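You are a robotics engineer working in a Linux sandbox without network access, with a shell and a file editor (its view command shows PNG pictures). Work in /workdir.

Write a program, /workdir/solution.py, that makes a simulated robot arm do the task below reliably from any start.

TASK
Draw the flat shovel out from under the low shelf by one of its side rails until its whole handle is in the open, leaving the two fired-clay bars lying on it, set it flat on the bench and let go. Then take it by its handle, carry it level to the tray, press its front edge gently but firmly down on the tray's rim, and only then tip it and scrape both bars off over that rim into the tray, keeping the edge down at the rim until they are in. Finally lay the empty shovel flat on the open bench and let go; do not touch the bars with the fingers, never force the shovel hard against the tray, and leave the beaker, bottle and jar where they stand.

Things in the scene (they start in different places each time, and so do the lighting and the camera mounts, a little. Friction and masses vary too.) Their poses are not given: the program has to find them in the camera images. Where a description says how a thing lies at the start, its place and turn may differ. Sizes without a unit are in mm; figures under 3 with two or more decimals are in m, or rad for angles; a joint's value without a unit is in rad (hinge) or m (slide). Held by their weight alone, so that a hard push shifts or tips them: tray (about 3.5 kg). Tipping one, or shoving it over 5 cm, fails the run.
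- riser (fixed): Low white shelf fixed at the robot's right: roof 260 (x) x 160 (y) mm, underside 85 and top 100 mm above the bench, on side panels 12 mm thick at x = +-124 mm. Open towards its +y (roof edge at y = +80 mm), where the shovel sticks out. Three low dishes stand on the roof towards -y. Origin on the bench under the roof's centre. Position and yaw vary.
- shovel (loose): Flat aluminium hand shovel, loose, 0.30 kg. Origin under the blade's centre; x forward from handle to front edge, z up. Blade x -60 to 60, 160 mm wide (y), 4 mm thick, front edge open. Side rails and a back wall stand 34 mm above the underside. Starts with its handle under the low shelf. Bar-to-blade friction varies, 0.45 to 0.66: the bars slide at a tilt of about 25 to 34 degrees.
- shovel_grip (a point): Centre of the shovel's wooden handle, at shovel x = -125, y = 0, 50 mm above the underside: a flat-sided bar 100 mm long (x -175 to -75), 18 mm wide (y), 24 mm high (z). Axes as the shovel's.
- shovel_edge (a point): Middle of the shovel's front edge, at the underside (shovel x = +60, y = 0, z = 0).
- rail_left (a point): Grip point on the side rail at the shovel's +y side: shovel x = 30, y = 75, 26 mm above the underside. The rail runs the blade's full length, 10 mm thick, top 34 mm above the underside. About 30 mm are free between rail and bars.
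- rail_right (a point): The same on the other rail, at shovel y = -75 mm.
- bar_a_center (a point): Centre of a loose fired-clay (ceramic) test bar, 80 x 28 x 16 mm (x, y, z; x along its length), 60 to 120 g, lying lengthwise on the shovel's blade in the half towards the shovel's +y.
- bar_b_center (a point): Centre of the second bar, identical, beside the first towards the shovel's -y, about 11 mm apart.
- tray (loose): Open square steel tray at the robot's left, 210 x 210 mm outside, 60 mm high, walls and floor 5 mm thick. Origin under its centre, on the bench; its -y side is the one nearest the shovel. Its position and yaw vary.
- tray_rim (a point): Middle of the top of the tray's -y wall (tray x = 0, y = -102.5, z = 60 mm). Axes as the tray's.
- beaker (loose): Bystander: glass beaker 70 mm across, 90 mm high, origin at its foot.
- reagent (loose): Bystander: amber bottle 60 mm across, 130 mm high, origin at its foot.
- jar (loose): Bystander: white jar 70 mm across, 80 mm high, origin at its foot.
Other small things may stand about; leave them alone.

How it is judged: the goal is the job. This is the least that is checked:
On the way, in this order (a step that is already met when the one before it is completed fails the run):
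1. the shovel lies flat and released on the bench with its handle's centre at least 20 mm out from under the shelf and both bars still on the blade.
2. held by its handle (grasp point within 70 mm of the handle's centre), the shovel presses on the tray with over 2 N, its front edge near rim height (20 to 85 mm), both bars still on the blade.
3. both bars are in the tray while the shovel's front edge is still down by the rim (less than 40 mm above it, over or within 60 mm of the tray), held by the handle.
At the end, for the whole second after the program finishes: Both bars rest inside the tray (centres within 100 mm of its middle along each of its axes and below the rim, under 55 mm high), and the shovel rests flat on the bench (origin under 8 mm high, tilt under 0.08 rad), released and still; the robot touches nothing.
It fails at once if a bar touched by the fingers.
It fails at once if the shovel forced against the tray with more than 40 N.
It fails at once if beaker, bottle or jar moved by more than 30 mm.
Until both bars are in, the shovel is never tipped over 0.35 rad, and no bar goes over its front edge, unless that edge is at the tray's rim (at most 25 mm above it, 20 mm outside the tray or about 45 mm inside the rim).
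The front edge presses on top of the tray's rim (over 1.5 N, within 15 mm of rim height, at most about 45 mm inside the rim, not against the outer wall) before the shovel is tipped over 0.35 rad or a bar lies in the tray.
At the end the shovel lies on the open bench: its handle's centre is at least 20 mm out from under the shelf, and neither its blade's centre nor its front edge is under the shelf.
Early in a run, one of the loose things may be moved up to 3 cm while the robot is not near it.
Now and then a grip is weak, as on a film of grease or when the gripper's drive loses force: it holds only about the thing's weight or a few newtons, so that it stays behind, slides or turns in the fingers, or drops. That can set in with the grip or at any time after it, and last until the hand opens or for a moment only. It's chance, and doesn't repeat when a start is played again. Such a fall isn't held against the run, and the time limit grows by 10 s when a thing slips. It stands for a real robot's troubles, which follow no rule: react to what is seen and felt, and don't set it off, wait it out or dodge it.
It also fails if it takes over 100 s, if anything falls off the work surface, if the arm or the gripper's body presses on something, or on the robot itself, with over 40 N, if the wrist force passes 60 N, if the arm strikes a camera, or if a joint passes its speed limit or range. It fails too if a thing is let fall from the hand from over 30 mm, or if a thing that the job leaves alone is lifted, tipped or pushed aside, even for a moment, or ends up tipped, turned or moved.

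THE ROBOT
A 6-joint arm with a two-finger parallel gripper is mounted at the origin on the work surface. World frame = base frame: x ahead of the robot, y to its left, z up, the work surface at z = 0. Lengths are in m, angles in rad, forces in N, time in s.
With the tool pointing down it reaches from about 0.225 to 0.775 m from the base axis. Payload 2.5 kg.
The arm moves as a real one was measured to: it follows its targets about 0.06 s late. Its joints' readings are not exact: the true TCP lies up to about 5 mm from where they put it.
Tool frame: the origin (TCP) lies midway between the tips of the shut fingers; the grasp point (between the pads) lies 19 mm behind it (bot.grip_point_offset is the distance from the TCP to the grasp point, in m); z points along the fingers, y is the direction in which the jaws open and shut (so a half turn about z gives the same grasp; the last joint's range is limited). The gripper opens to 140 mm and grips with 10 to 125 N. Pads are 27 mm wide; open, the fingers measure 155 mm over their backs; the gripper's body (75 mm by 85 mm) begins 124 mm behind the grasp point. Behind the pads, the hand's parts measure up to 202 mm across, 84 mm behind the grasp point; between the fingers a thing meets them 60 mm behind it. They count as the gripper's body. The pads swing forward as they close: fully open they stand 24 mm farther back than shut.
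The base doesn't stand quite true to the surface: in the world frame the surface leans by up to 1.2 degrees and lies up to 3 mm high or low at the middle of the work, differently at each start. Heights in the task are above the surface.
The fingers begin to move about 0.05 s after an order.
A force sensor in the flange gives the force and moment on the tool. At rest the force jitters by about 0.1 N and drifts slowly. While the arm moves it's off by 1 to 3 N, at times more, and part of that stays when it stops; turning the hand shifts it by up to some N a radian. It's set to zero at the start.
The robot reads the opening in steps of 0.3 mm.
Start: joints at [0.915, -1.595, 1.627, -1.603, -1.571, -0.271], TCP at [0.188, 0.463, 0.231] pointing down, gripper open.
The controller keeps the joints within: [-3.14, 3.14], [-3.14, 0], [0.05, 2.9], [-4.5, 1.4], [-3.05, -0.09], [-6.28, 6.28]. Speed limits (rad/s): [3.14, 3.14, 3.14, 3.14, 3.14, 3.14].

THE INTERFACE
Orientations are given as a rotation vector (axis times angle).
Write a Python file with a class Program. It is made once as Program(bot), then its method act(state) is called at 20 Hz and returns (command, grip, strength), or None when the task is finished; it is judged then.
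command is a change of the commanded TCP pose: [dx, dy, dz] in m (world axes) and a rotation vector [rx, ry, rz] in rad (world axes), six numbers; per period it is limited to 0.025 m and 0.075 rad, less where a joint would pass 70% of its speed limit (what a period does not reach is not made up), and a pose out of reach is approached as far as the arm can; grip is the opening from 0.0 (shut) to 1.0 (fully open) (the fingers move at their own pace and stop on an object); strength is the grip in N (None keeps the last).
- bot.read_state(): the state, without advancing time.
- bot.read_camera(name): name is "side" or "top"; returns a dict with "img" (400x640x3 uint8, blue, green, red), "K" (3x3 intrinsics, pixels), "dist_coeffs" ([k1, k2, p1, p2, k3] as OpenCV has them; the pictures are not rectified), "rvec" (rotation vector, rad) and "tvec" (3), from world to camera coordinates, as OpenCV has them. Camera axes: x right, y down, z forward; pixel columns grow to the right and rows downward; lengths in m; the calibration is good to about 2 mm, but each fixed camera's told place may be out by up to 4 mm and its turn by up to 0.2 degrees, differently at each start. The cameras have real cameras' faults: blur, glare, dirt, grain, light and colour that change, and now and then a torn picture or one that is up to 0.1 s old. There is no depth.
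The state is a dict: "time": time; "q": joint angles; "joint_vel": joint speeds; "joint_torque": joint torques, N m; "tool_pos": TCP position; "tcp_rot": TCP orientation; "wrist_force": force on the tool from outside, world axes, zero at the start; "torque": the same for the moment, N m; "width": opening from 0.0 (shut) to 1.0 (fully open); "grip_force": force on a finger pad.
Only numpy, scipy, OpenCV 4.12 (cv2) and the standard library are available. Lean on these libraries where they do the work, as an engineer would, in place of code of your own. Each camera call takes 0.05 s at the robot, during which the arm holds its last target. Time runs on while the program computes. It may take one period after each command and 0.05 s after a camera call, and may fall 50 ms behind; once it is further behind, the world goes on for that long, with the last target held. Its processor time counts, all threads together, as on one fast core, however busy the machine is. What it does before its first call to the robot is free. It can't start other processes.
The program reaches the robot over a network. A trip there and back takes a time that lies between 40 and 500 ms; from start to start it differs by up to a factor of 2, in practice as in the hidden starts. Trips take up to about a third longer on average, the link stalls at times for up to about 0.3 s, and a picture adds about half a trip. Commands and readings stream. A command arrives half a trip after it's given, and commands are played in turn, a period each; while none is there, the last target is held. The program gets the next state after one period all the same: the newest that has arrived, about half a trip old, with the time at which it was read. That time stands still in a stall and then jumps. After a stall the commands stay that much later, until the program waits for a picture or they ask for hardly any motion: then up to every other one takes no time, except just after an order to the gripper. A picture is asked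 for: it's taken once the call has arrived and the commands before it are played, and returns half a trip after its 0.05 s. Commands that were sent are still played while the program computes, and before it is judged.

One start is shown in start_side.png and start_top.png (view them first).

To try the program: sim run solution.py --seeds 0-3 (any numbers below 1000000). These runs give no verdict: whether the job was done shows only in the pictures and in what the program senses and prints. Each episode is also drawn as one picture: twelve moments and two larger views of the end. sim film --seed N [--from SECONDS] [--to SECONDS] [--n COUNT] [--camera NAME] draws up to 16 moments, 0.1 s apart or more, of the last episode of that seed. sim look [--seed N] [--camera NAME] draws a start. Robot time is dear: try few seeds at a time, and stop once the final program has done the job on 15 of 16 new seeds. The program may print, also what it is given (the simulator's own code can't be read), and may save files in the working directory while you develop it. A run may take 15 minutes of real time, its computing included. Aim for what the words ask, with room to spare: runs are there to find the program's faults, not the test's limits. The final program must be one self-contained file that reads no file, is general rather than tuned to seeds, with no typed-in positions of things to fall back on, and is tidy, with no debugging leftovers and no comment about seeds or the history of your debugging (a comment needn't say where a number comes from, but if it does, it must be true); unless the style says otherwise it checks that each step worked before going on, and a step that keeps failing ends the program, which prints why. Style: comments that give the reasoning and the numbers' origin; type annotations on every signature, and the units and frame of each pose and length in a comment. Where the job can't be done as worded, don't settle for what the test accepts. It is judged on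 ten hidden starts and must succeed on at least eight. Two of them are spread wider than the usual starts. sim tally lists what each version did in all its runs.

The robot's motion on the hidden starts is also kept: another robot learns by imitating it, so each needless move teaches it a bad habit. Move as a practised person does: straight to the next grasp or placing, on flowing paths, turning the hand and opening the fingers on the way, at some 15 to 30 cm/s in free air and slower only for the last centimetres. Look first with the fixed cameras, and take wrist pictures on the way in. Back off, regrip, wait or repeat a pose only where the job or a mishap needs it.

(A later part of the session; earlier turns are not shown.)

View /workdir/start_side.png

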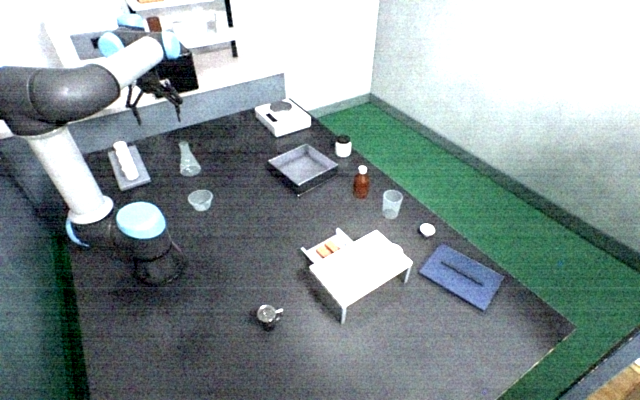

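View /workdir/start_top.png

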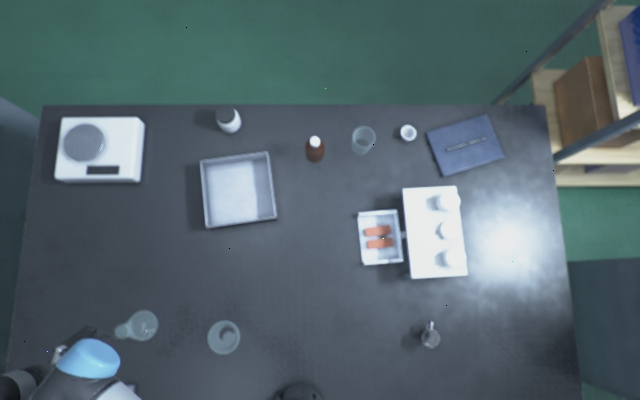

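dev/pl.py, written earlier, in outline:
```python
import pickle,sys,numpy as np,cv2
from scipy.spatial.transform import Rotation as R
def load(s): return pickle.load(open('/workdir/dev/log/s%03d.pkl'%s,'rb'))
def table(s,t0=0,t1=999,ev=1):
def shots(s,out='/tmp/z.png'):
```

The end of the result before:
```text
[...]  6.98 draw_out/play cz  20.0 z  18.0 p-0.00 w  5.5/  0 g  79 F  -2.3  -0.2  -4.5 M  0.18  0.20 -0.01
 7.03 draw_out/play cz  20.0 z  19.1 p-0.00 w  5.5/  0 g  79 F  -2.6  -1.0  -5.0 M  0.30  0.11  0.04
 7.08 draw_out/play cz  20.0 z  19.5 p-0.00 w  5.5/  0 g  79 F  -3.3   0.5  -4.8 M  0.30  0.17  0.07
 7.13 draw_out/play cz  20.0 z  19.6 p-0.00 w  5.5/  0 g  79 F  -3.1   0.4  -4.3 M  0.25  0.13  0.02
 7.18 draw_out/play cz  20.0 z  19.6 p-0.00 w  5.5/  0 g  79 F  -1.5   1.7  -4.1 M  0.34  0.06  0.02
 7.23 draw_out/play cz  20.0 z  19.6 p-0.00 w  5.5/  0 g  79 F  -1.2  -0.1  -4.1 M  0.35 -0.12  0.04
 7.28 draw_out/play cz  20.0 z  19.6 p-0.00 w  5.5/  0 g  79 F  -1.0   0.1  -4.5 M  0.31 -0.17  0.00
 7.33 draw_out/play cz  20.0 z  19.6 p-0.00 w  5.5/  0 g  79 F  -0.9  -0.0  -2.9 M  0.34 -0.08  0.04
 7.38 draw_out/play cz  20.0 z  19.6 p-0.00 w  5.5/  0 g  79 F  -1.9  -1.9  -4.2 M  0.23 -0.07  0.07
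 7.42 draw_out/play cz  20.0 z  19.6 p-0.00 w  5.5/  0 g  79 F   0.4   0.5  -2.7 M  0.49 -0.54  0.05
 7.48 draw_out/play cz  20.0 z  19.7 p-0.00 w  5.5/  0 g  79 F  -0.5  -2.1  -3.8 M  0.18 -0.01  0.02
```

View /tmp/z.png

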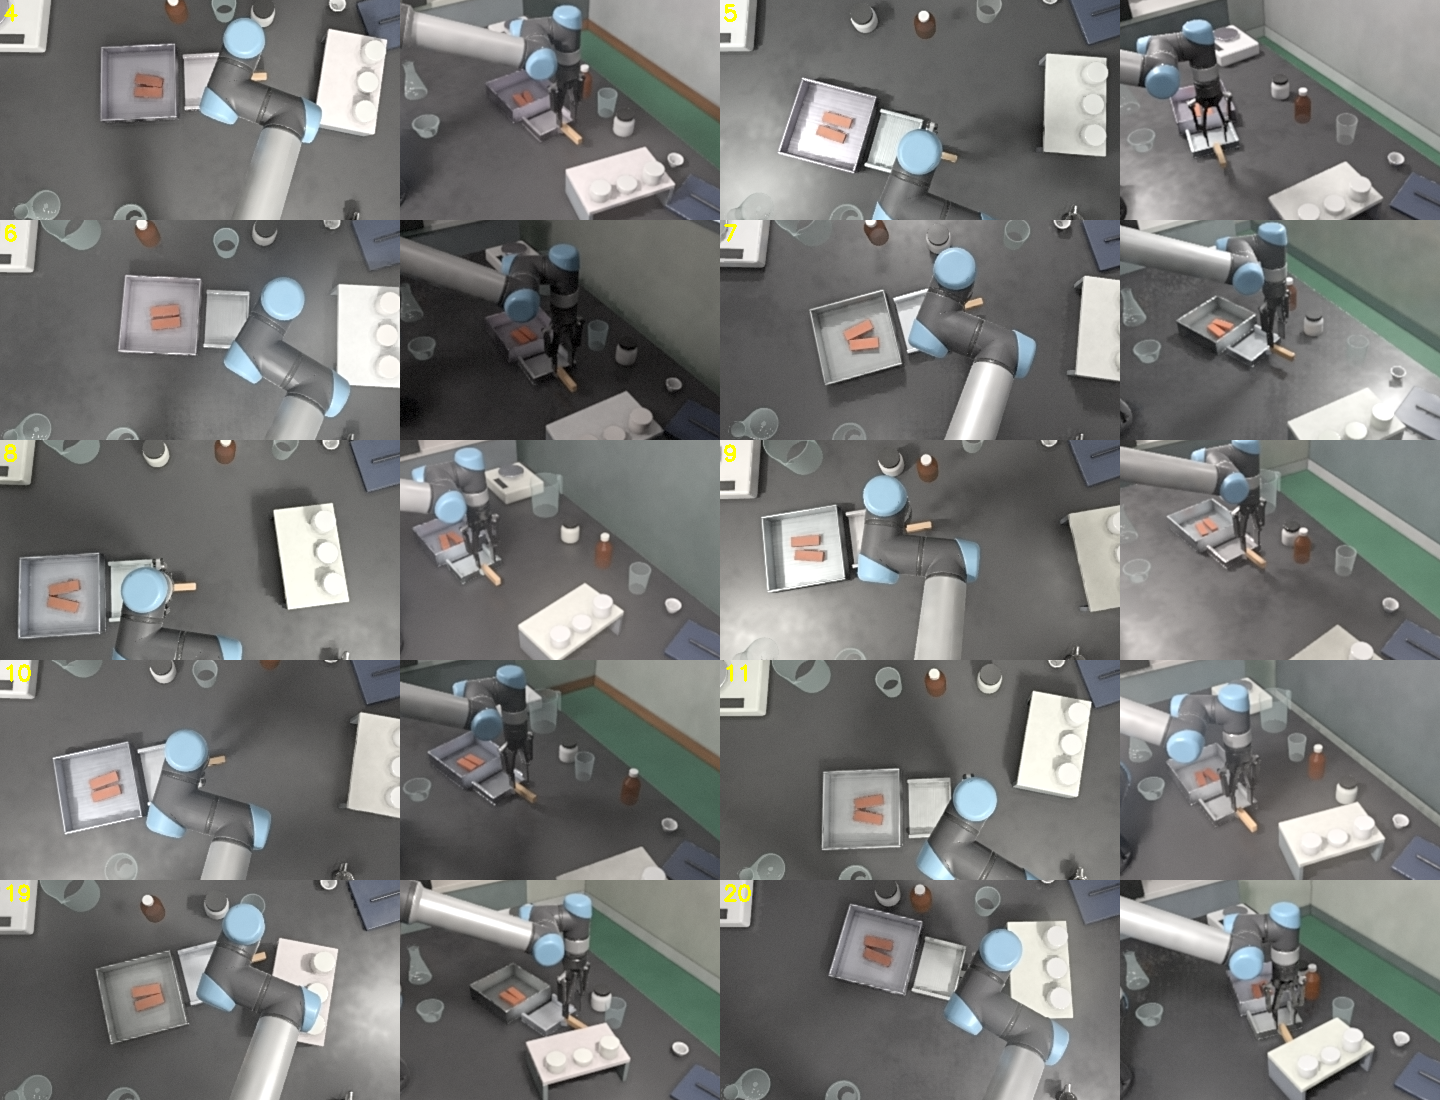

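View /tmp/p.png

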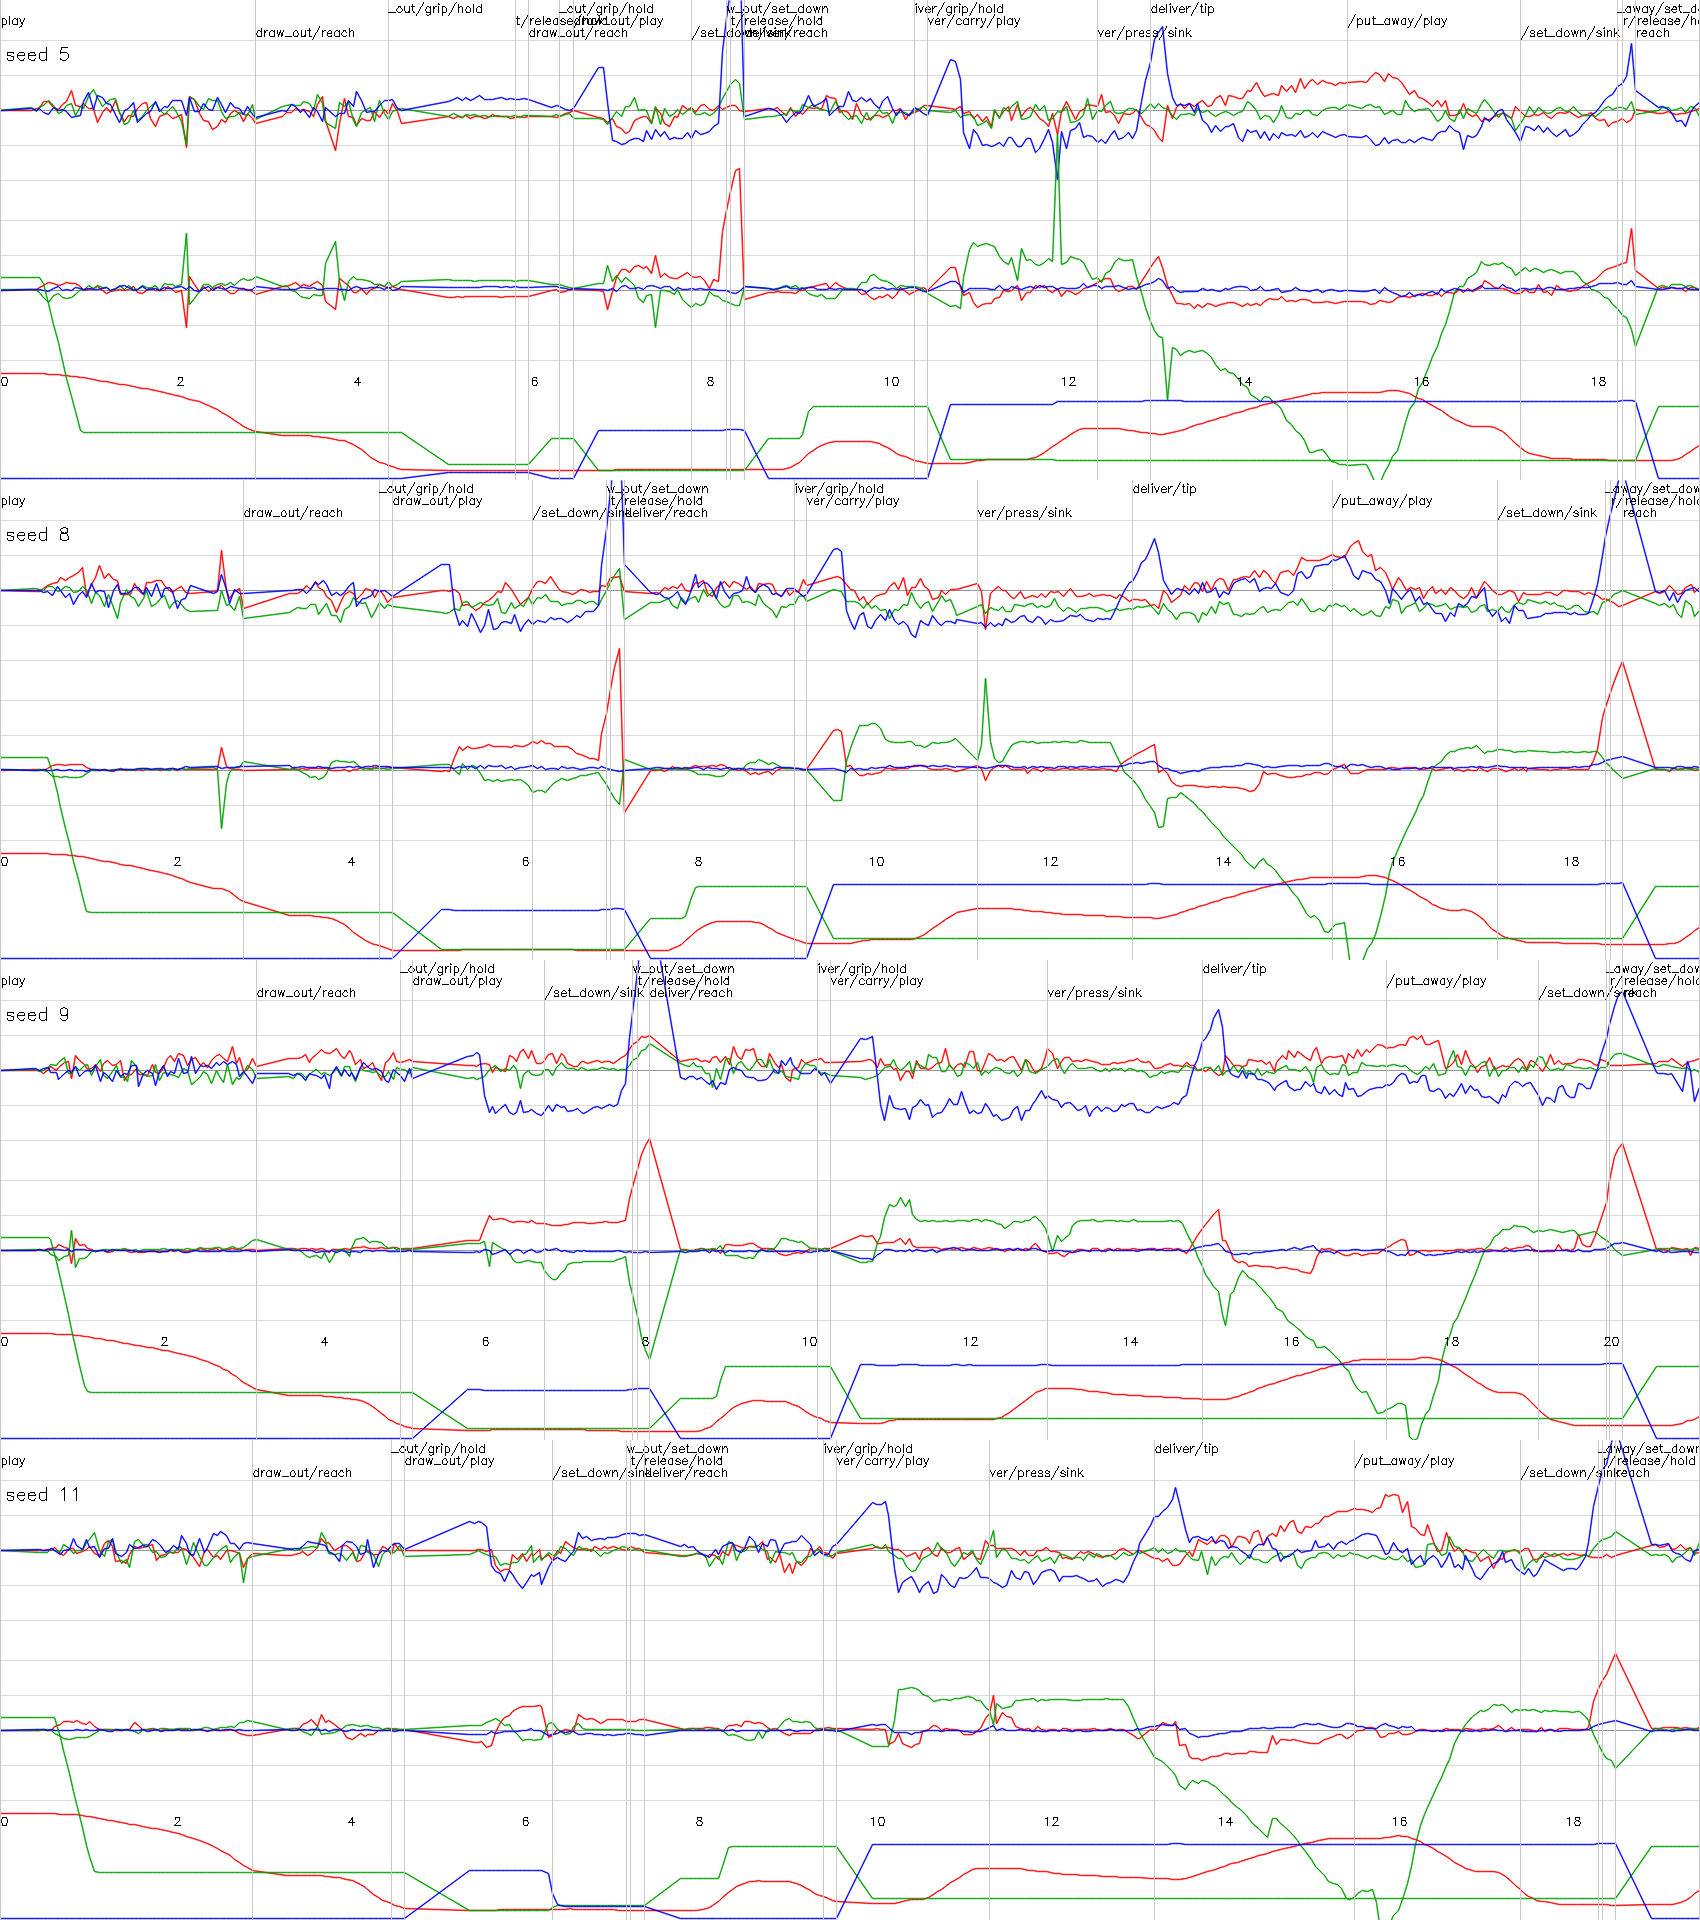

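```bash
cd /workdir/dev; python3 -c "
from pl import *
table(5,10.5,13.3); print(); table(11,5.9,7.6)"
```

```text
10.51 deliver/carry/play cz  32.1 z  31.6 p-0.00 w 49.9/  0 g   0 F   0.6  -0.0  -0.8 M -0.01 -0.05 -0.02
10.77 deliver/carry/play cz  34.5 z  31.6 p 0.00 w 13.2/  0 g 123 F   0.2  -0.3   7.2 M  0.33 -0.23  0.12
10.82 deliver/carry/play cz  37.8 z  31.6 p 0.00 w 13.2/  0 g 123 F   0.1  -0.1   7.0 M  0.32 -0.22  0.12
10.88 deliver/carry/play cz  39.4 z  31.7 p 0.00 w 13.2/  0 g 123 F   0.4  -1.0   4.4 M  0.04 -0.27  0.06
10.92 deliver/carry/play cz  40.3 z  32.0 p 0.00 w 13.2/  0 g 122 F  -0.4  -0.8  -3.2 M -0.08  0.19 -0.03
10.97 deliver/carry/play cz  40.9 z  33.6 p-0.00 w 13.2/  0 g 122 F  -0.2  -0.7  -5.6 M -0.03  0.58  0.02
11.03 deliver/carry/play cz  41.2 z  36.3 p-0.00 w 13.2/  0 g 122 F  -1.2  -0.9  -2.8 M -0.18  0.68  0.02
11.07 deliver/carry/play cz  41.2 z  38.2 p 0.00 w 13.2/  0 g 122 F  -0.6  -2.2  -3.5 M -0.25  0.62  0.02
11.12 deliver/carry/play cz  41.2 z  39.7 p 0.00 w 13.2/  0 g 122 F  -1.6  -1.9  -5.1 M -0.21  0.65  0.02
11.18 deliver/carry/play cz  41.2 z  40.5 p 0.00 w 13.2/  0 g 122 F  -1.0  -1.4  -4.9 M -0.19  0.66  0.02
11.22 deliver/carry/play cz  41.2 z  40.8 p 0.00 w 13.2/  0 g 122 F  -2.4  -2.7  -5.3 M -0.19  0.63  0.00
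11.27 deliver/carry/play cz  41.2 z  40.9 p 0.00 w 13.2/  0 g 122 F  -0.1   0.0  -5.0 M -0.12  0.62  0.01
11.32 deliver/carry/play cz  41.2 z  40.9 p 0.00 w 13.2/  0 g 122 F  -1.1  -1.2  -4.6 M -0.11  0.48  0.07
11.37 deliver/carry/play cz  41.2 z  40.9 p-0.00 w 13.2/  0 g 122 F  -0.2   0.4  -5.2 M -0.00  0.40  0.01
11.42 deliver/carry/play cz  41.9 z  40.9 p 0.00 w 13.2/  0 g 122 F   0.4  -0.2  -3.9 M -0.02  0.37  0.01
11.46 deliver/carry/play cz  44.3 z  40.9 p 0.00 w 13.2/  0 g 122 F  -1.4   0.5  -3.9 M -0.00  0.46  0.05
11.53 deliver/carry/play cz  48.2 z  40.9 p-0.00 w 13.2/  0 g 122 F   0.8   1.1  -5.3 M  0.07  0.13  0.02
11.57 deliver/carry/play cz  53.6 z  40.9 p 0.00 w 13.2/  0 g 122 F  -1.0  -1.3  -5.2 M -0.15  0.60  0.01
11.62 deliver/carry/play cz  60.1 z  41.4 p 0.00 w 13.2/  0 g 122 F   0.1  -1.2  -4.0 M -0.04  0.42  0.03
11.67 deliver/carry/play cz  66.8 z  42.6 p-0.00 w 13.2/  0 g 122 F   0.3  -1.0  -4.1 M -0.03  0.44  0.06
11.72 deliver/carry/play cz  73.4 z  46.0 p-0.00 w 13.2/  0 g 122 F  -0.4   0.8  -6.1 M  0.07  0.37  0.03
11.78 deliver/carry/play cz  80.0 z  50.8 p-0.00 w 13.2/  0 g 122 F  -1.1  -0.0  -5.5 M  0.04  0.35  0.06
11.82 deliver/carry/play cz  86.7 z  56.7 p-0.00 w 13.2/  0 g 122 F  -1.7   0.6  -4.0 M  0.06  0.39  0.04
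11.88 deliver/carry/play cz  93.3 z  63.3 p 0.00 w 13.2/  0 g 122 F  -2.4  -1.5  -2.8 M -0.01  0.45  0.05
11.93 deliver/carry/play cz  99.7 z  70.0 p 0.00 w 13.2/  0 g 122 F  -0.6  -1.2  -4.7 M -0.04  0.40  0.05
11.97 deliver/carry/play cz 105.0 z  76.7 p 0.00 w 12.3/  0 g 127 F  -3.5  -0.2  -9.9 M  0.02  2.23  0.00
12.03 deliver/carry/play cz 108.7 z  83.3 p 0.00 w 12.3/  0 g 128 F  -0.3  -0.3  -3.1 M -0.10  0.36  0.04
12.07 deliver/carry/play cz 110.7 z  90.0 p 0.00 w 12.3/  0 g 128 F   1.3   0.5  -5.5 M -0.00  0.39  0.03
12.12 deliver/carry/play cz 111.2 z  96.5 p 0.00 w 12.3/  0 g 128 F   0.1  -1.7  -2.9 M -0.02  0.48  0.02
12.18 deliver/carry/play cz 111.2 z 102.3 p 0.00 w 12.3/  0 g 128 F  -1.3  -1.6  -2.6 M -0.07  0.46  0.03
12.22 deliver/carry/play cz 111.2 z 106.8 p 0.00 w 12.3/  0 g 128 F  -0.2  -1.4  -1.8 M -0.03  0.44  0.04
12.28 deliver/carry/play cz 111.2 z 109.6 p 0.00 w 12.3/  0 g 128 F   0.0  -0.6  -4.0 M  0.02  0.39  0.09
12.32 deliver/carry/play cz 111.2 z 110.7 p 0.00 w 12.3/  0 g 128 F   0.7   1.7  -3.6 M  0.04  0.27  0.04
12.38 deliver/carry/play cz 111.2 z 111.1 p 0.00 w 12.3/  0 g 128 F   0.6  -1.4  -3.8 M  0.06  0.15  0.06
12.43 deliver/press/sink cz 109.8 z 111.0 p 0.00 w 12.3/  0 g 128 F   0.5  -0.1  -4.6 M  0.11  0.18  0.07
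12.47 deliver/press/sink cz 108.4 z 111.0 p 0.00 w 12.3/  0 g 128 F   2.1  -0.2  -4.2 M  0.13  0.11  0.03
12.53 deliver/press/sink cz 107.0 z 110.9 p 0.00 w 12.3/  0 g 128 F  -0.4   0.6  -4.7 M  0.16  0.24  0.05
12.57 deliver/press/sink cz 105.6 z 110.9 p 0.00 w 12.3/  0 g 128 F  -0.3   1.2  -3.6 M  0.16  0.28  0.05
12.62 deliver/press/sink cz 104.2 z 110.3 p 0.00 w 12.3/  0 g 128 F  -0.8  -0.4  -3.0 M  0.02  0.39  0.05
12.67 deliver/press/sink cz 102.8 z 109.1 p 0.00 w 12.3/  0 g 128 F  -1.9  -0.5  -4.3 M -0.02  0.45  0.06
12.72 deliver/press/sink cz 101.4 z 107.4 p 0.00 w 12.3/  0 g 128 F  -0.5  -0.4  -3.9 M  0.00  0.42  0.03
12.78 deliver/press/sink cz 100.0 z 105.9 p 0.00 w 12.3/  0 g 128 F  -0.6   0.2  -3.2 M  0.05  0.42  0.00
12.82 deliver/press/sink cz  98.7 z 104.5 p 0.00 w 12.3/  0 g 128 F  -0.5   0.2  -4.0 M  0.05  0.44  0.02
12.88 deliver/press/sink cz  97.5 z 103.1 p 0.00 w 12.3/  0 g 128 F   0.0  -0.1  -2.9 M  0.01  0.19  0.01
12.93 deliver/press/sink cz  96.5 z 101.9 p 0.00 w 12.3/  0 g 128 F  -1.1  -0.6   1.2 M  0.12 -0.04  0.06
12.97 deliver/press/sink cz  95.9 z 100.7 p-0.00 w 12.3/  0 g 129 F  -2.0   0.0   4.2 M  0.21 -0.25  0.08
13.03 deliver/tip cz 100.1 z  99.5 p-0.00 w 12.3/  0 g 129 F  -2.4   0.9   6.8 M  0.32 -0.45  0.10
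13.07 deliver/tip cz 101.5 z  98.4 p-0.00 w 12.3/  0 g 129 F  -3.0   0.2  10.0 M  0.40 -0.58  0.13
13.12 deliver/tip cz 103.9 z  97.5 p-0.00 w 12.3/  0 g 129 F  -3.9   0.9  11.1 M  0.47 -0.67  0.16
13.17 deliver/tip cz 107.1 z  97.1 p-0.00 w 12.3/  0 g 130 F  -4.5   0.3  11.9 M  0.32 -0.68  0.13
13.22 deliver/tip cz 110.6 z  98.8 p 0.00 w 12.3/  0 g 129 F   0.7   0.1   5.2 M  0.07 -1.56  0.02
13.28 deliver/tip cz 113.9 z 101.0 p 0.01 w 12.3/  0 g 128 F  -1.2  -0.8   1.8 M -0.07 -0.83  0.05

 5.90 draw_out/play cz  20.0 z  19.6 p-0.00 w  5.5/  0 g  79 F  -0.7  -1.7  -3.5 M  0.26  0.00 -0.03
 5.95 draw_out/play cz  20.0 z  19.5 p-0.00 w  5.5/  0 g  79 F  -1.3  -1.8  -4.7 M  0.31 -0.07 -0.02
 6.01 draw_out/play cz  20.0 z  19.5 p-0.00 w  5.5/  0 g  79 F  -0.5  -0.9  -5.4 M  0.33 -0.14 -0.00
 6.05 draw_out/play cz  20.0 z  19.5 p-0.00 w  5.5/  0 g  79 F  -1.6  -0.5  -4.7 M  0.34 -0.13 -0.01
 6.11 draw_out/play cz  20.0 z  19.6 p-0.00 w  5.5/  0 g  79 F  -0.5   0.7  -3.5 M  0.33 -0.13  0.02
 6.14 draw_out/play cz  20.0 z  19.6 p-0.00 w  5.5/  0 g  79 F  -0.7  -1.7  -3.8 M  0.34 -0.15 -0.01
 6.21 draw_out/play cz  20.0 z  19.6 p-0.00 w  5.5/  0 g  79 F   0.1  -0.7  -3.2 M  0.35 -0.14 -0.01
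 6.23 draw_out/play cz  20.0 z  19.6 p-0.00 w  5.5/  0 g  79 F  -1.4  -1.5  -5.0 M  0.34 -0.14 -0.02
 6.31 draw_out/play cz  20.0 z  19.7 p-0.00 w  5.5/  0 g  74 F  -0.6  -0.4  -2.5 M -0.10  0.10 -0.08
 6.36 draw_out/set_down/sink cz  19.6 z  19.9 p 0.00 w  7.7/  0 g  42 F  -1.5  -0.8  -1.5 M -0.07  0.11 -0.07
 6.41 draw_out/set_down/sink cz  19.2 z  19.9 p-0.00 w  8.5/  0 g  23 F  -0.1  -0.6  -1.0 M  0.01  0.01 -0.06
 6.45 draw_out/set_down/sink cz  18.8 z  19.9 p-0.00 w  8.8/  0 g  20 F  -0.5   0.6  -1.4 M -0.02 -0.02 -0.02
 6.51 draw_out/set_down/sink cz  18.4 z  19.9 p-0.00 w  8.8/  0 g  20 F   1.2   0.2  -1.7 M  0.01 -0.06 -0.03
 6.56 draw_out/set_down/sink cz  18.0 z  20.0 p-0.00 w  8.8/  0 g  20 F   0.6  -0.4  -0.6 M -0.00 -0.05 -0.02
 6.59 draw_out/set_down/sink cz  18.0 z  20.0 p-0.00 w  8.8/  0 g  20 F   0.4  -0.7  -0.2 M -0.02  0.05 -0.02
 6.66 draw_out/set_down/sink cz  17.9 z  19.9 p 0.00 w  8.8/  0 g  20 F   0.1   0.4   2.6 M  0.22  0.09 -0.07
 6.70 draw_out/set_down/sink cz  17.8 z  19.6 p 0.00 w  8.8/  0 g  20 F   0.1   0.2   1.7 M  0.17  0.02 -0.07
 6.74 draw_out/set_down/sink cz  17.6 z  19.3 p 0.00 w  8.8/  0 g  20 F   0.3  -0.1   2.0 M  0.15  0.01 -0.05
 6.80 draw_out/set_down/sink cz  17.4 z  18.8 p 0.00 w  8.8/  0 g  20 F  -0.2   0.1   1.3 M  0.16  0.01 -0.06
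 6.83 draw_out/set_down/sink cz  17.1 z  18.5 p 0.00 w  8.8/  0 g  20 F   0.5  -0.0   1.5 M  0.15  0.00 -0.06
 6.91 draw_out/set_down/sink cz  16.9 z  18.1 p 0.00 w  8.8/  0 g  20 F   0.1  -1.0   1.7 M  0.09  0.01 -0.06
 6.95 draw_out/set_down/sink cz  16.7 z  18.1 p 0.00 w  8.8/  0 g  20 F   0.6  -0.4   1.5 M  0.12  0.00 -0.07
 6.99 draw_out/set_down/sink cz  16.6 z  18.0 p 0.00 w  8.8/  0 g  20 F   0.2  -0.6   1.7 M  0.15  0.00 -0.07
 7.06 draw_out/set_down/sink cz  16.4 z  17.8 p 0.00 w  8.8/  0 g  20 F   0.5  -0.0   1.9 M  0.15  0.00 -0.07
 7.11 draw_out/set_down/sink cz  16.2 z  17.6 p 0.00 w  8.8/  0 g  20 F   0.2   0.2   1.9 M  0.15  0.01 -0.06
 7.16 draw_out/set_down/sink cz  16.0 z  17.4 p 0.00 w  8.8/  0 g  20 F   0.1   0.5   2.3 M  0.15  0.01 -0.07
 7.21 draw_out/set_down cz  17.1 z  17.1 p 0.00 w  8.8/  0 g  20 F  -0.0   0.4   2.4 M  0.13  0.01 -0.05
 7.25 draw_out/release/hold cz  17.1 z  16.9 p 0.00 w  8.8/ 28 g  20 F   0.5  -0.1   2.4 M  0.11  0.01 -0.05
 7.31 draw_out/release/hold cz  17.1 z  16.7 p 0.00 w  8.8/ 28 g  20 F   0.2   0.1   2.4 M  0.12 -0.00 -0.07
 7.35 draw_out/release/hold cz  17.1 z  16.6 p 0.00 w  8.8/ 28 g  20 F   0.2  -0.0   2.0 M  0.15 -0.00 -0.07
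 7.41 deliver/reach cz  18.0 z  16.4 p 0.00 w  8.8/ 28 g  20 F  -0.3   0.1   2.2 M  0.15 -0.00 -0.07
```

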